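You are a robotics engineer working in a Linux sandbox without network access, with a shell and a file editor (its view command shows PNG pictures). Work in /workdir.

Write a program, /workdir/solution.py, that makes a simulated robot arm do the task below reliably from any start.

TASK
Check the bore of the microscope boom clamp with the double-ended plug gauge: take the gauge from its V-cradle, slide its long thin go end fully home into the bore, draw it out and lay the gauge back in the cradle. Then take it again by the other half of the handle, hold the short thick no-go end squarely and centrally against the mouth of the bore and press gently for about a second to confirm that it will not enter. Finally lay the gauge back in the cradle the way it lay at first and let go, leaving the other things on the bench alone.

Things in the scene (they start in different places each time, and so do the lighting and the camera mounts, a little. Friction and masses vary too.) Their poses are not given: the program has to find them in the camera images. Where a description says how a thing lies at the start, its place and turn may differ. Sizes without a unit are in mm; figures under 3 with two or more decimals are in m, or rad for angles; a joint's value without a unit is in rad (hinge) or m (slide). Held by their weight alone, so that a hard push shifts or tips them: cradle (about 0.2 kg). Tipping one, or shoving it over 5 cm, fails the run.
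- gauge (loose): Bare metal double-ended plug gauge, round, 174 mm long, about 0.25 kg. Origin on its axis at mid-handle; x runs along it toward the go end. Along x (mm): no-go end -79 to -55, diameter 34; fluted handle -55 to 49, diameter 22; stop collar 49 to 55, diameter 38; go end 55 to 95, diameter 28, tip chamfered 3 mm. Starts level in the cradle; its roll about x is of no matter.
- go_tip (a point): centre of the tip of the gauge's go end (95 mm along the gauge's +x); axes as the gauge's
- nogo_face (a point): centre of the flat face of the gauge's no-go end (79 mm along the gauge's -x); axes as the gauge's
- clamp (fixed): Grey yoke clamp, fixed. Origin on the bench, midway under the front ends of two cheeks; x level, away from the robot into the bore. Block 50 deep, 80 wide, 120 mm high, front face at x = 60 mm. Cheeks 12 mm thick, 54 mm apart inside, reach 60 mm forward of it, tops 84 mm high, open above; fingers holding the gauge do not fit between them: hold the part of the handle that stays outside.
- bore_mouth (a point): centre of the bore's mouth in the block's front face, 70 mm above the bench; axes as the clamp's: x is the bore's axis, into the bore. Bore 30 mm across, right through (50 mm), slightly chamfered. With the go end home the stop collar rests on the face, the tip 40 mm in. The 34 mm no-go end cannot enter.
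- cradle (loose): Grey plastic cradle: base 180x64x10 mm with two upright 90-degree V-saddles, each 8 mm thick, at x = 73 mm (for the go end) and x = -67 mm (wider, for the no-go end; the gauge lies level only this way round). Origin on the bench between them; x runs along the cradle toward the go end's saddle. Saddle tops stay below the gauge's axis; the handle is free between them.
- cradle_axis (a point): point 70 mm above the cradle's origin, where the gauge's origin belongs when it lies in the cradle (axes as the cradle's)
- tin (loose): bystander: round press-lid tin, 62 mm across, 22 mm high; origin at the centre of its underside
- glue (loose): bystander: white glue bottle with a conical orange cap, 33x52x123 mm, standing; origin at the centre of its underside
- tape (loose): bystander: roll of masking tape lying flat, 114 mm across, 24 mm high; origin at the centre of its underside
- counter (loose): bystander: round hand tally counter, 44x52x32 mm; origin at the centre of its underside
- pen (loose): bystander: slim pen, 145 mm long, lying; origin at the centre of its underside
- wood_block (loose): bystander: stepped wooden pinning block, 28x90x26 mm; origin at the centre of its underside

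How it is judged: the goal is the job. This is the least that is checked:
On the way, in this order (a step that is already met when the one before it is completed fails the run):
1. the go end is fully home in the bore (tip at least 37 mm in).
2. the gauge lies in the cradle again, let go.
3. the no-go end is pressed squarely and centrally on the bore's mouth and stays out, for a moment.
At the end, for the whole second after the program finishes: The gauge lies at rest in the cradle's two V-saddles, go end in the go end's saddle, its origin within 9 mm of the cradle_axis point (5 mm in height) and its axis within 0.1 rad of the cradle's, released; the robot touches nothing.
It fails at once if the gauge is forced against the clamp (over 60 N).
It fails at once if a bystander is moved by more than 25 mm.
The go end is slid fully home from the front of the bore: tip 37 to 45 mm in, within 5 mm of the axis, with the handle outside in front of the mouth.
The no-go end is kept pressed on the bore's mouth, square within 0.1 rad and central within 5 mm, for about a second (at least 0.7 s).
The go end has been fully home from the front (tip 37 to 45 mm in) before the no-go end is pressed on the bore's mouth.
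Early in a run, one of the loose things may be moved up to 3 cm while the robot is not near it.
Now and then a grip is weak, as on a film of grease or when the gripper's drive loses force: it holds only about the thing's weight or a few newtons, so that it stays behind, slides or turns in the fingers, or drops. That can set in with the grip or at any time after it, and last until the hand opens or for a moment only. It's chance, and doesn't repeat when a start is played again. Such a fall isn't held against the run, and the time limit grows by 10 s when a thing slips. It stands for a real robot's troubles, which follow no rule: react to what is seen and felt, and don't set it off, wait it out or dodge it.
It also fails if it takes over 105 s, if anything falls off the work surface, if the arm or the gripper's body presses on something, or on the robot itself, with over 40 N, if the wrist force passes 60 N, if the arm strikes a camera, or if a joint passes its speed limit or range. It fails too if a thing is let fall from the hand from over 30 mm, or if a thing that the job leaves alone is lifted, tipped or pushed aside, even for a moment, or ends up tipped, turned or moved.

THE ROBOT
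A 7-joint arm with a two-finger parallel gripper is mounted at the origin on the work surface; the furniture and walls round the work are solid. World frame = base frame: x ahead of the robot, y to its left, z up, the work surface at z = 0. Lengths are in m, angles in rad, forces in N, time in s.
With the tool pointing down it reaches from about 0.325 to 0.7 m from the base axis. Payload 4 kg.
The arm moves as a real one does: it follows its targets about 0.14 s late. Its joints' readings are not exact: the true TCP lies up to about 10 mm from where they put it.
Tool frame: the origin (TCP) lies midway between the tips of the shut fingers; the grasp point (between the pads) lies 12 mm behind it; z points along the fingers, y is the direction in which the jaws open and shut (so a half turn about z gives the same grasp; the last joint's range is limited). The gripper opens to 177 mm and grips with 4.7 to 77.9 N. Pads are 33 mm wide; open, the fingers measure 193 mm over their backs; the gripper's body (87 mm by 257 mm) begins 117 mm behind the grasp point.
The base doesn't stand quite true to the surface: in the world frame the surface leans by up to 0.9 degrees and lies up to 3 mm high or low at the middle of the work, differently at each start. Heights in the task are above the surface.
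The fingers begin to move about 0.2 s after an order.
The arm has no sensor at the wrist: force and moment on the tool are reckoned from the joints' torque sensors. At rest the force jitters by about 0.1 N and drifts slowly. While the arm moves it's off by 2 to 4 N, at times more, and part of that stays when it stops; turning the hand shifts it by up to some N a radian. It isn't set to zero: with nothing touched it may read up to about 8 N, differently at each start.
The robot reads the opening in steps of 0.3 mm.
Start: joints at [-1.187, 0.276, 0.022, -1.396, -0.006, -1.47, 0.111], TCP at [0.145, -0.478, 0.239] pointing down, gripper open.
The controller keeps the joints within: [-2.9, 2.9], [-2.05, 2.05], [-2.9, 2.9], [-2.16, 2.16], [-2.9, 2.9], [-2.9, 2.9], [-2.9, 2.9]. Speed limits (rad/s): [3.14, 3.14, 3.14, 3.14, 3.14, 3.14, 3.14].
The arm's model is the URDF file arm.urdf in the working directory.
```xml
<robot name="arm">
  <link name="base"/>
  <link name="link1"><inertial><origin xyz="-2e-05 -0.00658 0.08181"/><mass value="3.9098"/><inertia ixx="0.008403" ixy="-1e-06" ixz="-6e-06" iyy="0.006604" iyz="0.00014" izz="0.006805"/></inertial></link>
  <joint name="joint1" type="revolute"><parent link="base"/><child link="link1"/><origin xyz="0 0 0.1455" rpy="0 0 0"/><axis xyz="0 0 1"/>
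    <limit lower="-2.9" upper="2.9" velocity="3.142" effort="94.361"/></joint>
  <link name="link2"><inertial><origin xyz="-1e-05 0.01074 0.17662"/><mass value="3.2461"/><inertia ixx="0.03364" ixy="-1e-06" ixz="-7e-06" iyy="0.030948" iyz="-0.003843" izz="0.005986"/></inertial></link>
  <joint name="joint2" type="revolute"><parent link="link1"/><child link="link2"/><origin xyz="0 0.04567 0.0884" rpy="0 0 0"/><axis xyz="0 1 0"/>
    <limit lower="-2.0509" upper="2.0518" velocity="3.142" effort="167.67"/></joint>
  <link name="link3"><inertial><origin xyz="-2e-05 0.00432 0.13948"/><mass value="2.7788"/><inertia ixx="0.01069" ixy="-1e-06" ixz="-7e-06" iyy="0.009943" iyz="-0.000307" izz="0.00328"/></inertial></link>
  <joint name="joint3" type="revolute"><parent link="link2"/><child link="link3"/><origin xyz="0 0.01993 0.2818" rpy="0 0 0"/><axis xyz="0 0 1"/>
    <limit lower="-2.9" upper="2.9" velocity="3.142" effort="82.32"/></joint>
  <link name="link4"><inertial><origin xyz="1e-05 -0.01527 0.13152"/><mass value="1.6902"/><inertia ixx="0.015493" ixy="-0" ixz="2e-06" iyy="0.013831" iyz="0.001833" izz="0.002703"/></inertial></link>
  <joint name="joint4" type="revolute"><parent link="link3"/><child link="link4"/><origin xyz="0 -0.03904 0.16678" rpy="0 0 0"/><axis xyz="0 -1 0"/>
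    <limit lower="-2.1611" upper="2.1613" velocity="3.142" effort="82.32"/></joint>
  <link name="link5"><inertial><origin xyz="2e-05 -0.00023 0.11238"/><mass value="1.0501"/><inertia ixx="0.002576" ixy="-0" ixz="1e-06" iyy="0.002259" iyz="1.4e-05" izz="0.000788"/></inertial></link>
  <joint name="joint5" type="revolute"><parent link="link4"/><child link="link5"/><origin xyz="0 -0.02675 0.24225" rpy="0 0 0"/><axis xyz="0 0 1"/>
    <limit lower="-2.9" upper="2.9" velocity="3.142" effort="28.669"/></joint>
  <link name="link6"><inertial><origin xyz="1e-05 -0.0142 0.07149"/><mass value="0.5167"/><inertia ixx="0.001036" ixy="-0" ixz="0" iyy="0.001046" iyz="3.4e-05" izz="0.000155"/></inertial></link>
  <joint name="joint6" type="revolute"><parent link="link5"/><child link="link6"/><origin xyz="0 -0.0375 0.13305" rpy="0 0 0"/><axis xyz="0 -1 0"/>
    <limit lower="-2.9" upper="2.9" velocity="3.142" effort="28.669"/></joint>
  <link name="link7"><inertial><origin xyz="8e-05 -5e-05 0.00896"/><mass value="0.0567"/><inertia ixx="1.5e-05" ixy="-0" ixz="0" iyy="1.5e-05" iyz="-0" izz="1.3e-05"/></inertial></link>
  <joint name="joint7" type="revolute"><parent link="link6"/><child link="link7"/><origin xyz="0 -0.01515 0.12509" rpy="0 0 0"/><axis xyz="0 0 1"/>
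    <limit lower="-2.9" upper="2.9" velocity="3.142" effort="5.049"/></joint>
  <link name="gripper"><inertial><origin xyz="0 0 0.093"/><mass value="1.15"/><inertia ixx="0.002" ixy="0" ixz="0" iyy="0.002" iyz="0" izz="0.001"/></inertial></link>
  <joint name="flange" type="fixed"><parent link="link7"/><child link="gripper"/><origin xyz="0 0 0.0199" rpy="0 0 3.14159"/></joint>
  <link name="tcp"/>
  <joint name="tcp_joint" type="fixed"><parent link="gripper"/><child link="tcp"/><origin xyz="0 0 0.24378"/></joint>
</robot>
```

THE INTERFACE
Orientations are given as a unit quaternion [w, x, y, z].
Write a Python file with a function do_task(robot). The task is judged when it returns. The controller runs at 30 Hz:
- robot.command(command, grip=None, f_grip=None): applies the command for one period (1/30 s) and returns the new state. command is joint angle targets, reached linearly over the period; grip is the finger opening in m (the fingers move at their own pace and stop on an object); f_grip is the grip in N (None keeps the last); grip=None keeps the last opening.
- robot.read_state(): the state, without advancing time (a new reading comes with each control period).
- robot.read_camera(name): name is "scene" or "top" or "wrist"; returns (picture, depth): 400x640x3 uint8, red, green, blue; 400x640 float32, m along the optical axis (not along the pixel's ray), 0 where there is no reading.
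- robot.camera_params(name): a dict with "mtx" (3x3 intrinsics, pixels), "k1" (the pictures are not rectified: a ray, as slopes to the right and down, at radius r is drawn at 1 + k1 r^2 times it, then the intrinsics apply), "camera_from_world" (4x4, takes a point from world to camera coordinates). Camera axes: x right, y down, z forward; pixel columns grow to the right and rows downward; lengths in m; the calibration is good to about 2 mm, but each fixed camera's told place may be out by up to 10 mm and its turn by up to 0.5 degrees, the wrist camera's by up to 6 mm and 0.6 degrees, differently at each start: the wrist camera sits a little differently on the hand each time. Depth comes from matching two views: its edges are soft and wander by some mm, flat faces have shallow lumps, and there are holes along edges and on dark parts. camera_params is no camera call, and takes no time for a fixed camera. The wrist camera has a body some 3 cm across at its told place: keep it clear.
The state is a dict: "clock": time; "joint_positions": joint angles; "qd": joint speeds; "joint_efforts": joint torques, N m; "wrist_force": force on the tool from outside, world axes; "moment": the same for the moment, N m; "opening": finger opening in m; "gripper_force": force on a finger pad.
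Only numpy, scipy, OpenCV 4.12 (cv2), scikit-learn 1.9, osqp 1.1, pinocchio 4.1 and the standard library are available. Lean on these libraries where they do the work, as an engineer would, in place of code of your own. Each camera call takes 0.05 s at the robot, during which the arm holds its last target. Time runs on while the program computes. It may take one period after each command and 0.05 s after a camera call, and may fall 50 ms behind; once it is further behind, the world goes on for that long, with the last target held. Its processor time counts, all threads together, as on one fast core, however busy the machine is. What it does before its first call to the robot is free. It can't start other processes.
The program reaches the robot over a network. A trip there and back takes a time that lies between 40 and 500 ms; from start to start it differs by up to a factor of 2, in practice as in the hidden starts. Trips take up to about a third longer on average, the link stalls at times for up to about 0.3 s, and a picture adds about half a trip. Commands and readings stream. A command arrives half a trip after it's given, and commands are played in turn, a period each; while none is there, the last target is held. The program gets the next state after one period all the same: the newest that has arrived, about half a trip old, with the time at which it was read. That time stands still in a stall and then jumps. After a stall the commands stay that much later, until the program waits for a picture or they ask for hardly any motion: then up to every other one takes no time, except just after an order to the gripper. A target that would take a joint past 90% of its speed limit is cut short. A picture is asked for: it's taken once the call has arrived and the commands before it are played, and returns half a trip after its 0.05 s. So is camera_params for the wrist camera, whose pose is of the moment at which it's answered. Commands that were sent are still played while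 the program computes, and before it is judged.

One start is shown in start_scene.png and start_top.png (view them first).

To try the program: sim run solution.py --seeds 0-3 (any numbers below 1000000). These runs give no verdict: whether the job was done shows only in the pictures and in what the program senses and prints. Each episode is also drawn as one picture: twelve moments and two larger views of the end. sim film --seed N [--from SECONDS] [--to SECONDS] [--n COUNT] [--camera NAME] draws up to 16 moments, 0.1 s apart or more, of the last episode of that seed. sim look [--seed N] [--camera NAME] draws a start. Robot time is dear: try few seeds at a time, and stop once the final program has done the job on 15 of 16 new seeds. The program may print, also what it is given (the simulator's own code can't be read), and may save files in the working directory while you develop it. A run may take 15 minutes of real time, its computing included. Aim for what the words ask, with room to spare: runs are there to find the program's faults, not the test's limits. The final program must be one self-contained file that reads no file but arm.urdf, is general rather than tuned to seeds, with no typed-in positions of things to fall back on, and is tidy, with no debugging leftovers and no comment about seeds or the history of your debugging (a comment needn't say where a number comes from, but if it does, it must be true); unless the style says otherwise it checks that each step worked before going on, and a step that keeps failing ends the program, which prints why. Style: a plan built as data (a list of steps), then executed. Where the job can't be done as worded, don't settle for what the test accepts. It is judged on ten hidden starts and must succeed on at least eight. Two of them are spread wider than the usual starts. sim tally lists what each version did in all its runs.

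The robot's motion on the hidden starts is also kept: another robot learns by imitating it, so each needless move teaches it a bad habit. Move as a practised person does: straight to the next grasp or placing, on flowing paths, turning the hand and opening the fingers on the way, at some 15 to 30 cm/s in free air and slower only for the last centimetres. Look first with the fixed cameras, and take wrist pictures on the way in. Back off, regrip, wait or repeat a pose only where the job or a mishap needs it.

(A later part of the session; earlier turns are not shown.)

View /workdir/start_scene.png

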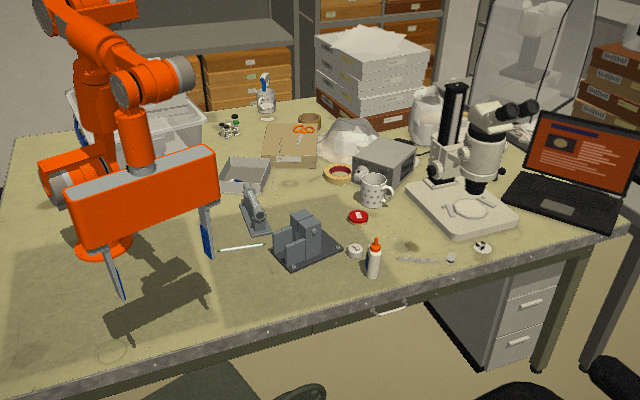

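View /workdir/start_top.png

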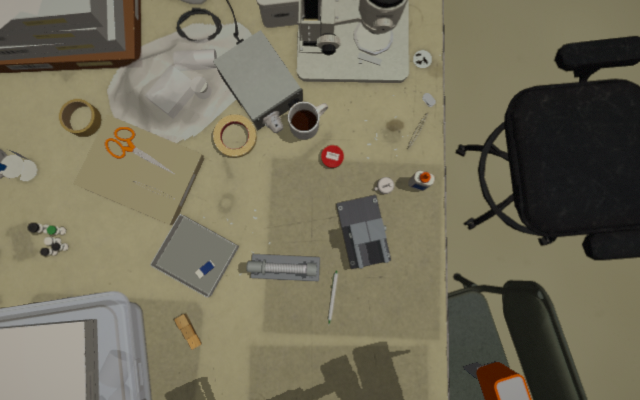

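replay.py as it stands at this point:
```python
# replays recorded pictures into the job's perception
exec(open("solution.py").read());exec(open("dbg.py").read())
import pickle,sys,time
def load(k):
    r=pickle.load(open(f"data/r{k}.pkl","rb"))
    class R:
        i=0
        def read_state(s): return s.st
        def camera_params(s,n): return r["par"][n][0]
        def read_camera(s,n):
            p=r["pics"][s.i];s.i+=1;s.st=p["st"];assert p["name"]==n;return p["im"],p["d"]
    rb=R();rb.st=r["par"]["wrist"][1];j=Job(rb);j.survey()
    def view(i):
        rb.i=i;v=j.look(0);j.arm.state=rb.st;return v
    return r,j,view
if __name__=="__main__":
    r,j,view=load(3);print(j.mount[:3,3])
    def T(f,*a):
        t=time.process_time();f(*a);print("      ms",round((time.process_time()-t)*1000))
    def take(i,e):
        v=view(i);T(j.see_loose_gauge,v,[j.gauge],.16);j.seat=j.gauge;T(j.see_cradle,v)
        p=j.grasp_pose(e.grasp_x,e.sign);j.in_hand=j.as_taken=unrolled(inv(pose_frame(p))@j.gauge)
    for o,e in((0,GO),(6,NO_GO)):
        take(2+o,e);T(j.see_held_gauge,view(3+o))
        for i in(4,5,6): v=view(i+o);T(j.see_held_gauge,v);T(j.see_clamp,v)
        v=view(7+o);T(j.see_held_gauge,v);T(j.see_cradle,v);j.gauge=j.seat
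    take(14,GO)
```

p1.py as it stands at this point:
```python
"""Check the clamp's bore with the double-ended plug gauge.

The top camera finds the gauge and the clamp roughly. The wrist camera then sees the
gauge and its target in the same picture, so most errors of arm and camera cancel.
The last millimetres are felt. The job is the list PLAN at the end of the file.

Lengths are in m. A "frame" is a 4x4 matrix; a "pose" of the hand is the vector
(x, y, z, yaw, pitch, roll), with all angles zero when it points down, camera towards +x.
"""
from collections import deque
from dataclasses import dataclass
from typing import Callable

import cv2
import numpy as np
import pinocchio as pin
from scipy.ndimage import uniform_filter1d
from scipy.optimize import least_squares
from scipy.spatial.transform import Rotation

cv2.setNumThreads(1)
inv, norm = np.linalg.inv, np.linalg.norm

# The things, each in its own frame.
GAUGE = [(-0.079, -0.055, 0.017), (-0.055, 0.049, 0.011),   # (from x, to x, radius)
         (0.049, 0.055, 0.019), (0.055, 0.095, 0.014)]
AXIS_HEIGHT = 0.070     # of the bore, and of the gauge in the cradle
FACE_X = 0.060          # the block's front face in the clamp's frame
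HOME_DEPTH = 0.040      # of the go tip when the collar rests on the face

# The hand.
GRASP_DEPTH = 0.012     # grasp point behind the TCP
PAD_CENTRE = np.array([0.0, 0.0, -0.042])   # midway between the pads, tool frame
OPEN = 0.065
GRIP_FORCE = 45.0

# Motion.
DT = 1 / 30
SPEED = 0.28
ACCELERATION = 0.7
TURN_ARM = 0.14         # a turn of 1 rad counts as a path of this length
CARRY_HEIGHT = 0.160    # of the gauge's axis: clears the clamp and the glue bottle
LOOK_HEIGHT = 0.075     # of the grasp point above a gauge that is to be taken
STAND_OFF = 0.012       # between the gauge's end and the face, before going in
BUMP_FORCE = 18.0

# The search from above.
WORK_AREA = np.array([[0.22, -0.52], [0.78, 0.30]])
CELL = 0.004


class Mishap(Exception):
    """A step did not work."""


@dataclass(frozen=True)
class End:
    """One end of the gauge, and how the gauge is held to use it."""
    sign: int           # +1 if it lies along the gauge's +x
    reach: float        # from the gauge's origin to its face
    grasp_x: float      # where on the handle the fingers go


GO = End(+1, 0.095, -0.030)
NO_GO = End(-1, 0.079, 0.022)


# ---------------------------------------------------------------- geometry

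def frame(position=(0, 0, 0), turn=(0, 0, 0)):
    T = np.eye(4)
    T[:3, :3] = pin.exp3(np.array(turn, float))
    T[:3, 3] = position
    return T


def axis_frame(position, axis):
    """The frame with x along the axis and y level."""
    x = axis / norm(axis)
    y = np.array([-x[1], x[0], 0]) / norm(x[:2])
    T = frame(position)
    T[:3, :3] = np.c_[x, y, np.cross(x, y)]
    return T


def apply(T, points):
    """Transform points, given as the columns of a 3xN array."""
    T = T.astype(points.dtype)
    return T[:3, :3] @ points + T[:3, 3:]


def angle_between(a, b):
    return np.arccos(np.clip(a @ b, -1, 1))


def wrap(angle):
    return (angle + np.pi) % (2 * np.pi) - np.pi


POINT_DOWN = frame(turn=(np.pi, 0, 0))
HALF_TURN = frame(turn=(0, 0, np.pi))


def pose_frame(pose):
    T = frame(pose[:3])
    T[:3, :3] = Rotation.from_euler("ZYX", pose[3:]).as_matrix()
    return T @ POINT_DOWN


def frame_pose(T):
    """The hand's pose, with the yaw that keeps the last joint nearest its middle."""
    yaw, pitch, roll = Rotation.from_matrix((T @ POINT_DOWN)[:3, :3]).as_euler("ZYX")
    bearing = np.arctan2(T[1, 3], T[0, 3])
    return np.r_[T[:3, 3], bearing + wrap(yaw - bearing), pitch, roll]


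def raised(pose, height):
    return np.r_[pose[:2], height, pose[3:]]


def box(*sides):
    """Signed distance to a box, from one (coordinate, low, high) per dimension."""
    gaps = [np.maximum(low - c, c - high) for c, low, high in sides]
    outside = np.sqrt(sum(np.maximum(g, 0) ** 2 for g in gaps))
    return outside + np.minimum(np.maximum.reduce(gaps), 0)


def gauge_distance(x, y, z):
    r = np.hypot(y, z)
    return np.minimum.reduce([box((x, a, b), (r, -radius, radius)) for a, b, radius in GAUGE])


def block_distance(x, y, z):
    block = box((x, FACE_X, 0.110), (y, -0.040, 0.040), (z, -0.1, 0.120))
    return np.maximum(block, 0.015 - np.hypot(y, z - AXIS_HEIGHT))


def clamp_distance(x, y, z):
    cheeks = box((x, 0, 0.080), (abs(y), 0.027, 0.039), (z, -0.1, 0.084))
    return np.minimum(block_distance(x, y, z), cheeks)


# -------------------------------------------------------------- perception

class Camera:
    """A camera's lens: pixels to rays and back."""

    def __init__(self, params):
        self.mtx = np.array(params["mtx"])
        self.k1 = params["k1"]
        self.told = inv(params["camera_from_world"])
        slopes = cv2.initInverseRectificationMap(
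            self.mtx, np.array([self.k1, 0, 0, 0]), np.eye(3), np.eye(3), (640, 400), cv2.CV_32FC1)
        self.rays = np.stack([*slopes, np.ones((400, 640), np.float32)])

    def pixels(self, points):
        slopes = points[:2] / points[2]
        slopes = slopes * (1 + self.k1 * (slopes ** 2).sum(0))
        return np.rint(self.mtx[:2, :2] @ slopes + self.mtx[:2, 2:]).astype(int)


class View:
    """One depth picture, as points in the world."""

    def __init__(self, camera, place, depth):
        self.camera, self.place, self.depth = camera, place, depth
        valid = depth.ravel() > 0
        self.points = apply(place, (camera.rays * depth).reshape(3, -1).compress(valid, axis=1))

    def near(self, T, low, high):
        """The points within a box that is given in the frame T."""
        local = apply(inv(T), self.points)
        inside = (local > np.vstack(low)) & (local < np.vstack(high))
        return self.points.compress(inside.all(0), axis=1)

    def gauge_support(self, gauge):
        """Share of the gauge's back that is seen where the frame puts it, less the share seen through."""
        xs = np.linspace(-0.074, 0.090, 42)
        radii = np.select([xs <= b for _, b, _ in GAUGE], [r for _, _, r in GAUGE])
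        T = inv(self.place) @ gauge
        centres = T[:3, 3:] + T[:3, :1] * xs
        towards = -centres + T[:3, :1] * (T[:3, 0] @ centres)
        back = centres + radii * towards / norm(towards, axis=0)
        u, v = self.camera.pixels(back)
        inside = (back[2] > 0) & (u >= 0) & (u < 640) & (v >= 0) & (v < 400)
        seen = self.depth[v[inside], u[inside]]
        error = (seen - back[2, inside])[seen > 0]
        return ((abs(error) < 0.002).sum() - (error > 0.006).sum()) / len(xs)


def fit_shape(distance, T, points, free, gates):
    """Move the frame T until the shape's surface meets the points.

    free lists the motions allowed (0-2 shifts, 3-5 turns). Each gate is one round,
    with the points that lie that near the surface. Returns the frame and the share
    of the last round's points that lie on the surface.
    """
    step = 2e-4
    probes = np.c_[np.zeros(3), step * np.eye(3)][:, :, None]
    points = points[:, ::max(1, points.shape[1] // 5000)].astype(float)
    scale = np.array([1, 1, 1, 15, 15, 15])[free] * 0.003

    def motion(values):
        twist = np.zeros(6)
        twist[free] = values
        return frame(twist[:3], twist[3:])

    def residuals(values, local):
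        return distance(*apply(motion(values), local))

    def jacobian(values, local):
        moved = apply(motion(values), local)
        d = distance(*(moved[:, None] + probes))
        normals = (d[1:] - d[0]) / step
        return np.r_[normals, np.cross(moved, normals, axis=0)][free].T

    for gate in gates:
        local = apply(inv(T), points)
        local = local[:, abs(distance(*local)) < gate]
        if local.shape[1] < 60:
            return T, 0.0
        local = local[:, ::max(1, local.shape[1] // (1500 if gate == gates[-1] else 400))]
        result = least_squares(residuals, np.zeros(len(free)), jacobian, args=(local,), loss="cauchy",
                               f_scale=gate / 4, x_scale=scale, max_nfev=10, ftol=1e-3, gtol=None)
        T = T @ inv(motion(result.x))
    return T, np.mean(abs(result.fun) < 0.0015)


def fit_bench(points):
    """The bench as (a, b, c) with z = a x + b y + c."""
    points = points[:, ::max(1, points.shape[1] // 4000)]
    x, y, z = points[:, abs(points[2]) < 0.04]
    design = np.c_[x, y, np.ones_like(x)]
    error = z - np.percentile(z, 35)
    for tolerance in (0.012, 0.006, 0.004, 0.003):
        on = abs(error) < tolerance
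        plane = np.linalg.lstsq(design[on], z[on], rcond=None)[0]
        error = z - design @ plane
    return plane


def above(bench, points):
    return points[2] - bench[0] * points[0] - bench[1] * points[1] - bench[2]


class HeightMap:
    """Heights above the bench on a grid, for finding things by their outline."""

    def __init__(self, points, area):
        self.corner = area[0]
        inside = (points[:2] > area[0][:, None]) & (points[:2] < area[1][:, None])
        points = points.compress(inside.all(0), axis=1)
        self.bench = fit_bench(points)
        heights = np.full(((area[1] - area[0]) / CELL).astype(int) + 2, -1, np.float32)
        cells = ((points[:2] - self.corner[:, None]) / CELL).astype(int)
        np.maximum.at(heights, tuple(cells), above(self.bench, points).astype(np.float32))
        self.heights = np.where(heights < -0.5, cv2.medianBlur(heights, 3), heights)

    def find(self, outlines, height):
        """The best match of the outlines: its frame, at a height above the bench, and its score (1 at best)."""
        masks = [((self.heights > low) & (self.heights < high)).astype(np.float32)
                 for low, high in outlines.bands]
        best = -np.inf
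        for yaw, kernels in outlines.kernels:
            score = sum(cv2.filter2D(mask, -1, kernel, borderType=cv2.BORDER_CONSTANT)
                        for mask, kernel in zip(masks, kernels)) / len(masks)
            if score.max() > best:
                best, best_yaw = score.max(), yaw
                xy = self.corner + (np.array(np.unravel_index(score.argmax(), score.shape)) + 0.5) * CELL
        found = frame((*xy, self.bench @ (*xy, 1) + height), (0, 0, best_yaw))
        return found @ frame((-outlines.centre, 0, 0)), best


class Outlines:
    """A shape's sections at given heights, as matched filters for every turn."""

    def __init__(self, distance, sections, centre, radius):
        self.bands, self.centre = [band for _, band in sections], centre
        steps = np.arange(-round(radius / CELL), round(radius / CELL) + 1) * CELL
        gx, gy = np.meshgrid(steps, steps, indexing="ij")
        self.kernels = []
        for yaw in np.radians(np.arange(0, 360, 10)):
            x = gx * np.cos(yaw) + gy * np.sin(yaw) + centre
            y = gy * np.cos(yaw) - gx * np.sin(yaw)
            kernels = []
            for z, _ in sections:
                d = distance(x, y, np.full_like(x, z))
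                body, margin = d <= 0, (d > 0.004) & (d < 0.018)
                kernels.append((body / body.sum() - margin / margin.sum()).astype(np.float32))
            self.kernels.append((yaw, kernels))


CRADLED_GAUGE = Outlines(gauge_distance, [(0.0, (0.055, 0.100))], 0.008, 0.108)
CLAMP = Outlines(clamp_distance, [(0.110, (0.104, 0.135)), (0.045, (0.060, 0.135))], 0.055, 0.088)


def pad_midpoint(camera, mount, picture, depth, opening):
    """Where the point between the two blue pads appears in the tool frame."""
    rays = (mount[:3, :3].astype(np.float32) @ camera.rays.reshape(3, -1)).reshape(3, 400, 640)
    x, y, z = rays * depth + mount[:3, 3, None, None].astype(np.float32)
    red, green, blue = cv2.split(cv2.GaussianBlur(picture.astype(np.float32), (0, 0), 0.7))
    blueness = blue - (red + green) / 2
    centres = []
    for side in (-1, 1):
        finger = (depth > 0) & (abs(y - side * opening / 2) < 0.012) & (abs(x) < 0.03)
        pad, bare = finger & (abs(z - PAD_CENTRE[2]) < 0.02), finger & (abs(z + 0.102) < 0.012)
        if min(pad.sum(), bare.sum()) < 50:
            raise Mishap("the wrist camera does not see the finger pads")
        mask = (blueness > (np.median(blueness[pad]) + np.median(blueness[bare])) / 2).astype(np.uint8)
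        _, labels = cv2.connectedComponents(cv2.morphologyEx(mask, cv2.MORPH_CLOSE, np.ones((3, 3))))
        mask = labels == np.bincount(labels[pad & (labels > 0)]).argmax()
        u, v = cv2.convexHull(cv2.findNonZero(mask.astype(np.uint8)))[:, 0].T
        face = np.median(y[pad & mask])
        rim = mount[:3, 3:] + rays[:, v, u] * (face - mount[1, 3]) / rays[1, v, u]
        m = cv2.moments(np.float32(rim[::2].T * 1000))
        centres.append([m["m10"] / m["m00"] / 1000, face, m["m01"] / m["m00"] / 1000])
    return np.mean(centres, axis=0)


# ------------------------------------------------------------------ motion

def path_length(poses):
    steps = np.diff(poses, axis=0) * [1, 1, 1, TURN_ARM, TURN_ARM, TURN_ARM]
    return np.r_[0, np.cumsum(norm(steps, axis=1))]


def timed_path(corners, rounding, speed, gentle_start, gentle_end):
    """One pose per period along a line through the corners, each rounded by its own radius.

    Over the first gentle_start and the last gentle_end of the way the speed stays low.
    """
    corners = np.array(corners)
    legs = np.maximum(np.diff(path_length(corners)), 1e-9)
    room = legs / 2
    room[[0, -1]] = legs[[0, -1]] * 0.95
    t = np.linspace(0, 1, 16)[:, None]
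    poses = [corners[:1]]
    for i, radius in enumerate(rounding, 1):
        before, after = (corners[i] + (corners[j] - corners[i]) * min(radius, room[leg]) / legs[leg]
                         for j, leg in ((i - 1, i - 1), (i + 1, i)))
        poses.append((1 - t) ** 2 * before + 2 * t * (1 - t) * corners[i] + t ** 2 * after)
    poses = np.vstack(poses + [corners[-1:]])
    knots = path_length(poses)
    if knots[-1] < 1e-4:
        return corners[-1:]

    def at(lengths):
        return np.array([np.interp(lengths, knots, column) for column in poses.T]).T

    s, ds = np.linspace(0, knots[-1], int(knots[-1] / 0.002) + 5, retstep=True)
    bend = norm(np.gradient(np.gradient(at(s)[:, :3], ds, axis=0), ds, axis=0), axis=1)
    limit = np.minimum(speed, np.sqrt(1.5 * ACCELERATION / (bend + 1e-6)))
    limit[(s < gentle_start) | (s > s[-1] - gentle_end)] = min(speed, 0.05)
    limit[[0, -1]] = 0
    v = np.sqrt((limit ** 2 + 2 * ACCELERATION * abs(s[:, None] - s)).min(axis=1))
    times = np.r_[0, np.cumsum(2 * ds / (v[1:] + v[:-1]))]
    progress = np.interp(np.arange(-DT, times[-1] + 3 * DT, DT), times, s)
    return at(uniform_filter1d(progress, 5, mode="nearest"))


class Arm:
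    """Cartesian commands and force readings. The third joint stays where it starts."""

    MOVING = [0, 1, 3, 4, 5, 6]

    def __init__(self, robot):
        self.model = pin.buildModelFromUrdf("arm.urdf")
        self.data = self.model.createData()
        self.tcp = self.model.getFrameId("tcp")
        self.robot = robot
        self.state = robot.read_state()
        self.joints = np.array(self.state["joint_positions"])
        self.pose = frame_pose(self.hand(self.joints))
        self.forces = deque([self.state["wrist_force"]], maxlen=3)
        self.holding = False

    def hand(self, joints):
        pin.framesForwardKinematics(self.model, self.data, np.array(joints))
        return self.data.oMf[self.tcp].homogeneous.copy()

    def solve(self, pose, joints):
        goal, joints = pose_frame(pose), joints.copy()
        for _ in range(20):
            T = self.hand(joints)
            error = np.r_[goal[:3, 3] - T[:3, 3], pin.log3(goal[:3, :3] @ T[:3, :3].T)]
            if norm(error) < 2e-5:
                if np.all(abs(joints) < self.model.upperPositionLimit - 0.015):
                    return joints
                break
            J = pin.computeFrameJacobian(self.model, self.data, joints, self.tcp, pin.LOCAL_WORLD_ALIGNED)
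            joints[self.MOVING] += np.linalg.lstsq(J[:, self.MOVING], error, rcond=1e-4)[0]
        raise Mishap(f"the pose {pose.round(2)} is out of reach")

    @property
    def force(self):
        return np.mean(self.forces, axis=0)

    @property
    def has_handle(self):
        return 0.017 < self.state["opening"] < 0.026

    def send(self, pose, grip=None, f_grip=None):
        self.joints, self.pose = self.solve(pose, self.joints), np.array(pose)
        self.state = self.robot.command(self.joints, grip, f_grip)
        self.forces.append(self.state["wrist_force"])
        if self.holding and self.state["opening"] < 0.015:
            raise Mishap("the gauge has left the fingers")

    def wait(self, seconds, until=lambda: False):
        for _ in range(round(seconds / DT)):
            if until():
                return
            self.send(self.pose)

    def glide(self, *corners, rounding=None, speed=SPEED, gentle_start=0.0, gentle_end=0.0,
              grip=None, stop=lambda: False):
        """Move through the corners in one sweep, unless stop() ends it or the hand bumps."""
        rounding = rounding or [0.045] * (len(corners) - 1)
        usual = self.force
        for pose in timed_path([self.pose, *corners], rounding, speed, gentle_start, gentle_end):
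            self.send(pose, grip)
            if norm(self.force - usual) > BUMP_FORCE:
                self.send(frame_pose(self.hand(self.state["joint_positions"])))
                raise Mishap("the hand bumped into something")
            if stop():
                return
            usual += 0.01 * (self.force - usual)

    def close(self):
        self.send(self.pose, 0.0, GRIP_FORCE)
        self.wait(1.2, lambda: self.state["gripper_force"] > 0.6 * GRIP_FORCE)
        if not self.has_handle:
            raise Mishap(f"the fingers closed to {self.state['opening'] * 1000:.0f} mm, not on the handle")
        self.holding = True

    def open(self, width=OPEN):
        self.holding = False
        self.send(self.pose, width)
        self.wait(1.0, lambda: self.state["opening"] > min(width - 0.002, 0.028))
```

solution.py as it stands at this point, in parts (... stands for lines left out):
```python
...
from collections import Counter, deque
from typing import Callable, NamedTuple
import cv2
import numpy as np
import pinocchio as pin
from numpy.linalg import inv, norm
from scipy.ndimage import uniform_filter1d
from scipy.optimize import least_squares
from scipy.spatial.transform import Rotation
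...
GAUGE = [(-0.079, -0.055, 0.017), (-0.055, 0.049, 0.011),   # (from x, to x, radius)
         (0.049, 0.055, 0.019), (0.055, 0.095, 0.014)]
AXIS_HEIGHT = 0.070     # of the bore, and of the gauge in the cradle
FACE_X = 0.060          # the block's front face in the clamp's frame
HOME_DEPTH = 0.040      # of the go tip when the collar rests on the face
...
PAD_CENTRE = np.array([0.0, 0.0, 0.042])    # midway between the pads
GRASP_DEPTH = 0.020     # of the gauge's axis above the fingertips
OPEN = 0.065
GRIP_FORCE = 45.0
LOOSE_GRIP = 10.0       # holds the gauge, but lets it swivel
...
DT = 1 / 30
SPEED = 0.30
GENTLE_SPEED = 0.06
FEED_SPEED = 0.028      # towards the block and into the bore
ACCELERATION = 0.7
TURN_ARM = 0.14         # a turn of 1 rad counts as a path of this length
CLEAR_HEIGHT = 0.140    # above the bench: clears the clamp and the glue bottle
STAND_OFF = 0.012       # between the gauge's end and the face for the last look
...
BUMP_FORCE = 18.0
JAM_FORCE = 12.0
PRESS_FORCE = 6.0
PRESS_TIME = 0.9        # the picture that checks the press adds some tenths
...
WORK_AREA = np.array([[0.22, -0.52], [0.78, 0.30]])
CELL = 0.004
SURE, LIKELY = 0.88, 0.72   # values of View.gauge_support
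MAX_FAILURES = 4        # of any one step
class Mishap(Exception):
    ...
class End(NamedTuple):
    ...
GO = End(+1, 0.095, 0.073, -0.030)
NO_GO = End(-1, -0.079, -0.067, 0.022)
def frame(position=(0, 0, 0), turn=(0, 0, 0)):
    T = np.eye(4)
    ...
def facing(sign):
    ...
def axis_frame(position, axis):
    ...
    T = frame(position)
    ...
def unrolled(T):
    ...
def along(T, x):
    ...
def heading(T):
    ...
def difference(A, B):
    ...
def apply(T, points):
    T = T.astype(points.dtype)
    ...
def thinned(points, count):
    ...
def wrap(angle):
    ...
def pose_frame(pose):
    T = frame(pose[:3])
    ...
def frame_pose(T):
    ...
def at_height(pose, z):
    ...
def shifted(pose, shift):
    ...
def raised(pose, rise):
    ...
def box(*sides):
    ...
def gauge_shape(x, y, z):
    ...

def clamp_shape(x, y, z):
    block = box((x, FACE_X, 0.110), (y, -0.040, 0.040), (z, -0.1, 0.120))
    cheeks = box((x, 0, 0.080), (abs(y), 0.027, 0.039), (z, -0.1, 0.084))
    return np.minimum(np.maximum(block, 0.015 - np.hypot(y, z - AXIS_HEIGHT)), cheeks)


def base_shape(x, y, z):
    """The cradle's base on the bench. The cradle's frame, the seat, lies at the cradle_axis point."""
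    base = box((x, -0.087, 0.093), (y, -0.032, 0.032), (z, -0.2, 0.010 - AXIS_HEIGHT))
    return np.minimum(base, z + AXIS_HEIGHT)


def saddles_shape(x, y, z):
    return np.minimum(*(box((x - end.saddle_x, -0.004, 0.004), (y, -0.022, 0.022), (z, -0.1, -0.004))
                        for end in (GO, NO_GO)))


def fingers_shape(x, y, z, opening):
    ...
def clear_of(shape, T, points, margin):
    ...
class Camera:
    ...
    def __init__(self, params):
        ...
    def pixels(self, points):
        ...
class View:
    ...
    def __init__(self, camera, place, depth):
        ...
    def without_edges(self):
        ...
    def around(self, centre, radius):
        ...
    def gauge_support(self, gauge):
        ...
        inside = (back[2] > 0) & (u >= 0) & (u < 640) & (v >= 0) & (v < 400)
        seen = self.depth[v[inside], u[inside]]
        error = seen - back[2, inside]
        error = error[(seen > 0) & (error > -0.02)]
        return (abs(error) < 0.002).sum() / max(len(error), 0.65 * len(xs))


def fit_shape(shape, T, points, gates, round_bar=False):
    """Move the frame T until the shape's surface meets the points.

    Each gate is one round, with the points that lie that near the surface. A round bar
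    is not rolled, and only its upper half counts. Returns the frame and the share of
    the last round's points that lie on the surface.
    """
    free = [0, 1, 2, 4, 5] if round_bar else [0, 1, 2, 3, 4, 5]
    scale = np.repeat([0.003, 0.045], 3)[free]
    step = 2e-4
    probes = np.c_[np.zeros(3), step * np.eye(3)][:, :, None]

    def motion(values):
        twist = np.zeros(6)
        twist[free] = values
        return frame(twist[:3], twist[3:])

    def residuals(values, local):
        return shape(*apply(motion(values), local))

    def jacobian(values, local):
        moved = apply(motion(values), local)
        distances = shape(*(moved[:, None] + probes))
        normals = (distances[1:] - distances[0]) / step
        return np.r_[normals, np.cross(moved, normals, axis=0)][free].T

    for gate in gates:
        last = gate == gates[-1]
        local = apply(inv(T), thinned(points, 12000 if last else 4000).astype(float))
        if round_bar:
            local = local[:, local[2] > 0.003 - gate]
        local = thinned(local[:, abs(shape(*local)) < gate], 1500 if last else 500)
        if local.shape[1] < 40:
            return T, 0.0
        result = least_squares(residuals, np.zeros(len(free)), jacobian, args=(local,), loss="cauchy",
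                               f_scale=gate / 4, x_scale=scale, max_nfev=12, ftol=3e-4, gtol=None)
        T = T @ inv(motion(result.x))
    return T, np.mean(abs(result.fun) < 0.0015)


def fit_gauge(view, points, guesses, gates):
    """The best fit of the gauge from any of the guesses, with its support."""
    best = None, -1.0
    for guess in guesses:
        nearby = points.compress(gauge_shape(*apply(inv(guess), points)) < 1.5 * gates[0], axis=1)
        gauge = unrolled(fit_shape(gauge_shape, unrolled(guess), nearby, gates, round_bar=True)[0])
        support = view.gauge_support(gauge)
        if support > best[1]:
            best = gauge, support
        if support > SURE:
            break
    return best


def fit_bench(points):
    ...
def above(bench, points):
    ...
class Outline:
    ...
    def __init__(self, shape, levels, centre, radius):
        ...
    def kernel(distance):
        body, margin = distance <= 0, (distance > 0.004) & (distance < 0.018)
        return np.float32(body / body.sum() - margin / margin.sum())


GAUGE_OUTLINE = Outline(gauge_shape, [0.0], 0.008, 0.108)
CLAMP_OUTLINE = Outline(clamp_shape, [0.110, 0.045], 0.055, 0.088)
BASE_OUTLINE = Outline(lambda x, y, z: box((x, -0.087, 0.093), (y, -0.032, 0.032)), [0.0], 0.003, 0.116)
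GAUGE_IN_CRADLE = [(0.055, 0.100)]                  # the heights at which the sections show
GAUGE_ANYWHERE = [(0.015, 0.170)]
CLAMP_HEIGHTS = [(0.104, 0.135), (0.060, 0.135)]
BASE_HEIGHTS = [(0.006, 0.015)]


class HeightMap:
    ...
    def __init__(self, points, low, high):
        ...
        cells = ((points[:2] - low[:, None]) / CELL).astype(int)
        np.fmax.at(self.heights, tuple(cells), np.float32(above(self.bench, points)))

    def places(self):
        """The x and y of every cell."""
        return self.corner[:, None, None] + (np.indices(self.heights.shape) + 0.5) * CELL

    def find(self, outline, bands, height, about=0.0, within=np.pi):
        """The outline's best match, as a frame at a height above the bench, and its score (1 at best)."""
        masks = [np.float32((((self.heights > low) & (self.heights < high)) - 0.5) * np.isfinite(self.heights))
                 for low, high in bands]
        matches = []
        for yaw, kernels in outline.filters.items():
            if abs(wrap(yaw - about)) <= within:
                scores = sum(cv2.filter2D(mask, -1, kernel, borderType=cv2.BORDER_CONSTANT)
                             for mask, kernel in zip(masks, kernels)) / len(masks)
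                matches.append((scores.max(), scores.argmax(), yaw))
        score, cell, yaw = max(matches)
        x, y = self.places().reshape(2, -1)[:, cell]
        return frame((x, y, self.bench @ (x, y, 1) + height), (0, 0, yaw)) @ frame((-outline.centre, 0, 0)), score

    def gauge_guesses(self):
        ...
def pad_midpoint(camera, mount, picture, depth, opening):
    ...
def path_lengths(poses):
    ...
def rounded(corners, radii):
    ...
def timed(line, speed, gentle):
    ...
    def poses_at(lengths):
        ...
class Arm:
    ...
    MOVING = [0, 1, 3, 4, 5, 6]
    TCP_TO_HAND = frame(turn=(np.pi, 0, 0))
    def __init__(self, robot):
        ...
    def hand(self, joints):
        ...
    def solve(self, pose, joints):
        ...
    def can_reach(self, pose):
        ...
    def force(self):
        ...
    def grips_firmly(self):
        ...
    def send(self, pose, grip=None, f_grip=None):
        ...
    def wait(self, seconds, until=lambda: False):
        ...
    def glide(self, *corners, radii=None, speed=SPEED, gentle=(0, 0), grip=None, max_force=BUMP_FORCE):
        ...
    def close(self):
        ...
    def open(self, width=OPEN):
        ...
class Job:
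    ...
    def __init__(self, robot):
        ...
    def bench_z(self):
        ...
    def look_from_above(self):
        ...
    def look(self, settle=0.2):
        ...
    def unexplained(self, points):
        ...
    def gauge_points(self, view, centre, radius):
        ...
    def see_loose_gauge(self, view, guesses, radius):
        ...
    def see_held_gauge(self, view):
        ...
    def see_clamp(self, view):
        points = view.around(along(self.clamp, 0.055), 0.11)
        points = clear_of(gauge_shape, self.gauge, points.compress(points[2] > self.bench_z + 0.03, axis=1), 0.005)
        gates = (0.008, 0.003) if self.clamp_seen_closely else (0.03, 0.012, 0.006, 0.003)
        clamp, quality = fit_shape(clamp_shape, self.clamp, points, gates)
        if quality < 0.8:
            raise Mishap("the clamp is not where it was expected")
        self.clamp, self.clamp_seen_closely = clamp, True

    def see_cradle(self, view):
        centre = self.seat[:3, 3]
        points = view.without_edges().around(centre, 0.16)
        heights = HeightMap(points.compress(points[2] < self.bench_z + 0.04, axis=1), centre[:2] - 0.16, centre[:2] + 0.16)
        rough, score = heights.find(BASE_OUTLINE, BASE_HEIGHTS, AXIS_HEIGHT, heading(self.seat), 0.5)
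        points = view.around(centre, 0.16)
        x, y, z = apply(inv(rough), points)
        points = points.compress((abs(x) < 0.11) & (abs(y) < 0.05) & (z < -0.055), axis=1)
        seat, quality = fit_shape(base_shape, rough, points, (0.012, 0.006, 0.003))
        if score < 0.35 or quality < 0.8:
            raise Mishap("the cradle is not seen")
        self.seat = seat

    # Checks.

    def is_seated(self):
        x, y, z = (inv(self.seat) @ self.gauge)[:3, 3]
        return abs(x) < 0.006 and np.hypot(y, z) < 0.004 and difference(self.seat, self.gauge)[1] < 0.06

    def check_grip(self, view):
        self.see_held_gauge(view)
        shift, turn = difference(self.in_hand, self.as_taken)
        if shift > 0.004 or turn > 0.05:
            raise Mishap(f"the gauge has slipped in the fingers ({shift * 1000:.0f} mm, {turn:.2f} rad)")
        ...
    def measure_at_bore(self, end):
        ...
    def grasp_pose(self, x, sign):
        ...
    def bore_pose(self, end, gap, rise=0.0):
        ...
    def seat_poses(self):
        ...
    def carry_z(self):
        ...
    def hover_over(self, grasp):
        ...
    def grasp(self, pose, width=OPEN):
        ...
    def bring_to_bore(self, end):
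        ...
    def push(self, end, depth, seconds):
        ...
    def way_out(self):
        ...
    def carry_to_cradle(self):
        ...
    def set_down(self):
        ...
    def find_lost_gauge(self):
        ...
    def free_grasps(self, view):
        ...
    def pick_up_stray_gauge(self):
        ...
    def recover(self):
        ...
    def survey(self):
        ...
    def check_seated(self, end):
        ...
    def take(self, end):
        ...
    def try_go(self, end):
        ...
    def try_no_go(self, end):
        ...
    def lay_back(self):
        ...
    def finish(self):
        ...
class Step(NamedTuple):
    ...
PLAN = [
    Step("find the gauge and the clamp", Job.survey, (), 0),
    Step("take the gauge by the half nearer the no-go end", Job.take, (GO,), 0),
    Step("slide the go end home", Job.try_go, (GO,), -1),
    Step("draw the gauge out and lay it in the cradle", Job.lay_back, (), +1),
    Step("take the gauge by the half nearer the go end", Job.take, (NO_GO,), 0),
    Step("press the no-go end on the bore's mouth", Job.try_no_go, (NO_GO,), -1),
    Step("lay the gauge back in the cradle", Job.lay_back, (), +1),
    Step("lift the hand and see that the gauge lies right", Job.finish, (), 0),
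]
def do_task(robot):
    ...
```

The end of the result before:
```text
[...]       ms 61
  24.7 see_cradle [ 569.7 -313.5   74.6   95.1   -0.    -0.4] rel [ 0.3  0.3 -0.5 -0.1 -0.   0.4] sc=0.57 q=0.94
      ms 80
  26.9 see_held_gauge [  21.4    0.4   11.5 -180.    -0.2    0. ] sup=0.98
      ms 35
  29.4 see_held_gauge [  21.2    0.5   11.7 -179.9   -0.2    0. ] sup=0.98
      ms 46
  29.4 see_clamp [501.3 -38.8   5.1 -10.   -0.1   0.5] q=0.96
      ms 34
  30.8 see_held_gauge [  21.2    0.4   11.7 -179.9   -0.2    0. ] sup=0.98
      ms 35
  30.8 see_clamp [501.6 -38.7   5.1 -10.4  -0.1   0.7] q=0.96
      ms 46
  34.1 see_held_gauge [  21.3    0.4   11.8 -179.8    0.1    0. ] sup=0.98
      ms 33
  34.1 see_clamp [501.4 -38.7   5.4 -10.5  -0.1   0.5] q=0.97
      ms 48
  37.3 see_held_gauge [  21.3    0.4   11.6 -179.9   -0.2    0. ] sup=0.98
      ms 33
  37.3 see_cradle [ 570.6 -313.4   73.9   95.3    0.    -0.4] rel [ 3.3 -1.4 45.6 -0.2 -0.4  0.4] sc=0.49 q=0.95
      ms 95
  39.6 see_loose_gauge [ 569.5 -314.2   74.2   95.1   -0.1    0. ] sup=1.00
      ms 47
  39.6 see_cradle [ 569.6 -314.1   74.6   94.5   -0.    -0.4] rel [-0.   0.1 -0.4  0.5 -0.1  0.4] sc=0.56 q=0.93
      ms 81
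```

```bash
cd /workdir; python - <<'E'
s=open("solution.py").read()
def rep(a,b):
    global s
    assert s.count(a)==1,a
    s=s.replace(a,b)
a=s.index("def base_shape");b=s.index("def saddles_shape")
s=s[:a]+'''def base_shape(x, y, _):
    """The cradle's base, at any height. The cradle's frame, the seat, lies at the cradle_axis point."""
    return box((x, -0.087, 0.093), (y, -0.032, 0.032))


'''+s[b:]
rep("Outline(lambda x, y, z: box((x, -0.087, 0.093), (y, -0.032, 0.032)), [0.0]","Outline(base_shape, [0.0]")
rep('''def fit_shape(shape, T, points, gates, round_bar=False):''','''ANY_MOTION, NO_ROLL, SLIDING = [0, 1, 2, 3, 4, 5], [0, 1, 2, 4, 5], [0, 1, 5]   # of three shifts and three turns


def fit_shape(shape, T, points, gates, free, upper_half=False):''')
rep('''    Each gate is one round, with the points that lie that near the surface. A round bar
    is not rolled, and only its upper half counts. Returns the frame and the share of
    the last round's points that lie on the surface.
    """
    free = [0, 1, 2, 4, 5] if round_bar else [0, 1, 2, 3, 4, 5]
''','''    Each gate is one round, with the points that lie that near the surface. Returns the
    frame and the share of the last round's points that lie on the surface.
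    """
''')
rep("if round_bar:","if upper_half:")
rep("gates, round_bar=True)","gates, NO_ROLL, upper_half=True)")
rep("self.clamp, points, gates)","self.clamp, points, gates, ANY_MOTION)")
a=s.index("    def find(self");b=s.index("        score, cell, yaw = max")
s=s[:a]+'''    def find(self, outline, bands, height, near=None):
        """The outline's best match, as a frame at a height above the bench, and its score (1 at best)."""
        masks = [np.float32((((self.heights > low) & (self.heights < high)) - 0.5) * np.isfinite(self.heights))
                 for low, high in bands]
        allowed = near is None or norm(self.places() - near[:2, 3, None, None], axis=0) < 0.06
        matches = []
        for yaw, kernels in outline.filters.items():
            if near is None or abs(wrap(yaw - heading(near))) < 0.6:
                scores = allowed * sum(cv2.filter2D(mask, -1, kernel, borderType=cv2.BORDER_CONSTANT)
                                       for mask, kernel in zip(masks, kernels)) / len(masks)
                matches.append((scores.max(), scores.argmax(), yaw))
'''+s[b:]
a=s.index("    def see_cradle");b=s.index("    # Checks.")
s=s[:a]+'''    def see_cradle(self, view):
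        """Find the cradle's base near its last place, then fit its rim half way up the step."""
        centre, radius = self.seat[:3, 3], 0.15
        points = view.without_edges().around(centre, radius)
        heights = HeightMap(points.compress(points[2] < self.bench_z + 0.04, axis=1),
                            centre[:2] - radius, centre[:2] + radius)
        rough, score = heights.find(BASE_OUTLINE, BASE_HEIGHTS, AXIS_HEIGHT, near=self.seat)
        points = view.around(centre, radius)
        outside = base_shape(*apply(inv(rough), points))
        bench = fit_bench(points.compress((outside > 0.010) & (outside < 0.045), axis=1))
        foot = frame((*rough[:2, 3], bench @ (*rough[:2, 3], 1)), (bench[1], -bench[0], 0))
        rough = foot @ frame((0, 0, AXIS_HEIGHT), (0, 0, heading(rough)))
        rim = points.compress(abs(above(bench, points) - 0.0055) < 0.002, axis=1)
        seat, quality = fit_shape(base_shape, rough, rim, (0.015, 0.008, 0.004), SLIDING)
        if score < 0.3 or quality < 0.5:
            raise Mishap("the cradle is not seen")
        self.seat = seat

'''+s[b:]
open("solution.py","w").write(s)
E
sed -i 's/def _f(\*a):/def _f(*a,**k):/; s/r=_find(\*a)/r=_find(*a,**k)/' dbg.py; python replay.py | grep -A1 cradle
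```

```text
  3.9 see_cradle [ 570.  -320.    74.1   94.9    0.2    0.6] rel [ 3.5 -0.4 -0.4  0.2 -0.1 -0.6] sc=0.57 q=0.96
      ms 79
--
  20.7 see_cradle [ 565.8 -290.7   73.6   95.2    0.1    0.6] rel [-24.   -3.6  45.4   0.1   0.8  -0.6] sc=0.50 q=0.92
      ms 80
--
  24.7 see_cradle [ 569.4 -313.6   74.5   94.9   -0.    -0.5] rel [ 0.4 -0.  -0.5  0.1 -0.   0.5] sc=0.58 q=0.95
      ms 92
--
  37.3 see_cradle [ 570.5 -312.7   74.    95.2   -0.    -0.5] rel [ 2.6 -1.4 45.6 -0.1 -0.4  0.5] sc=0.49 q=0.98
      ms 81
--
  39.6 see_cradle [ 569.6 -313.8   74.6   94.9   -0.    -0.4] rel [-0.4  0.2 -0.4  0.1 -0.1  0.4] sc=0.57 q=0.92
      ms 94
```

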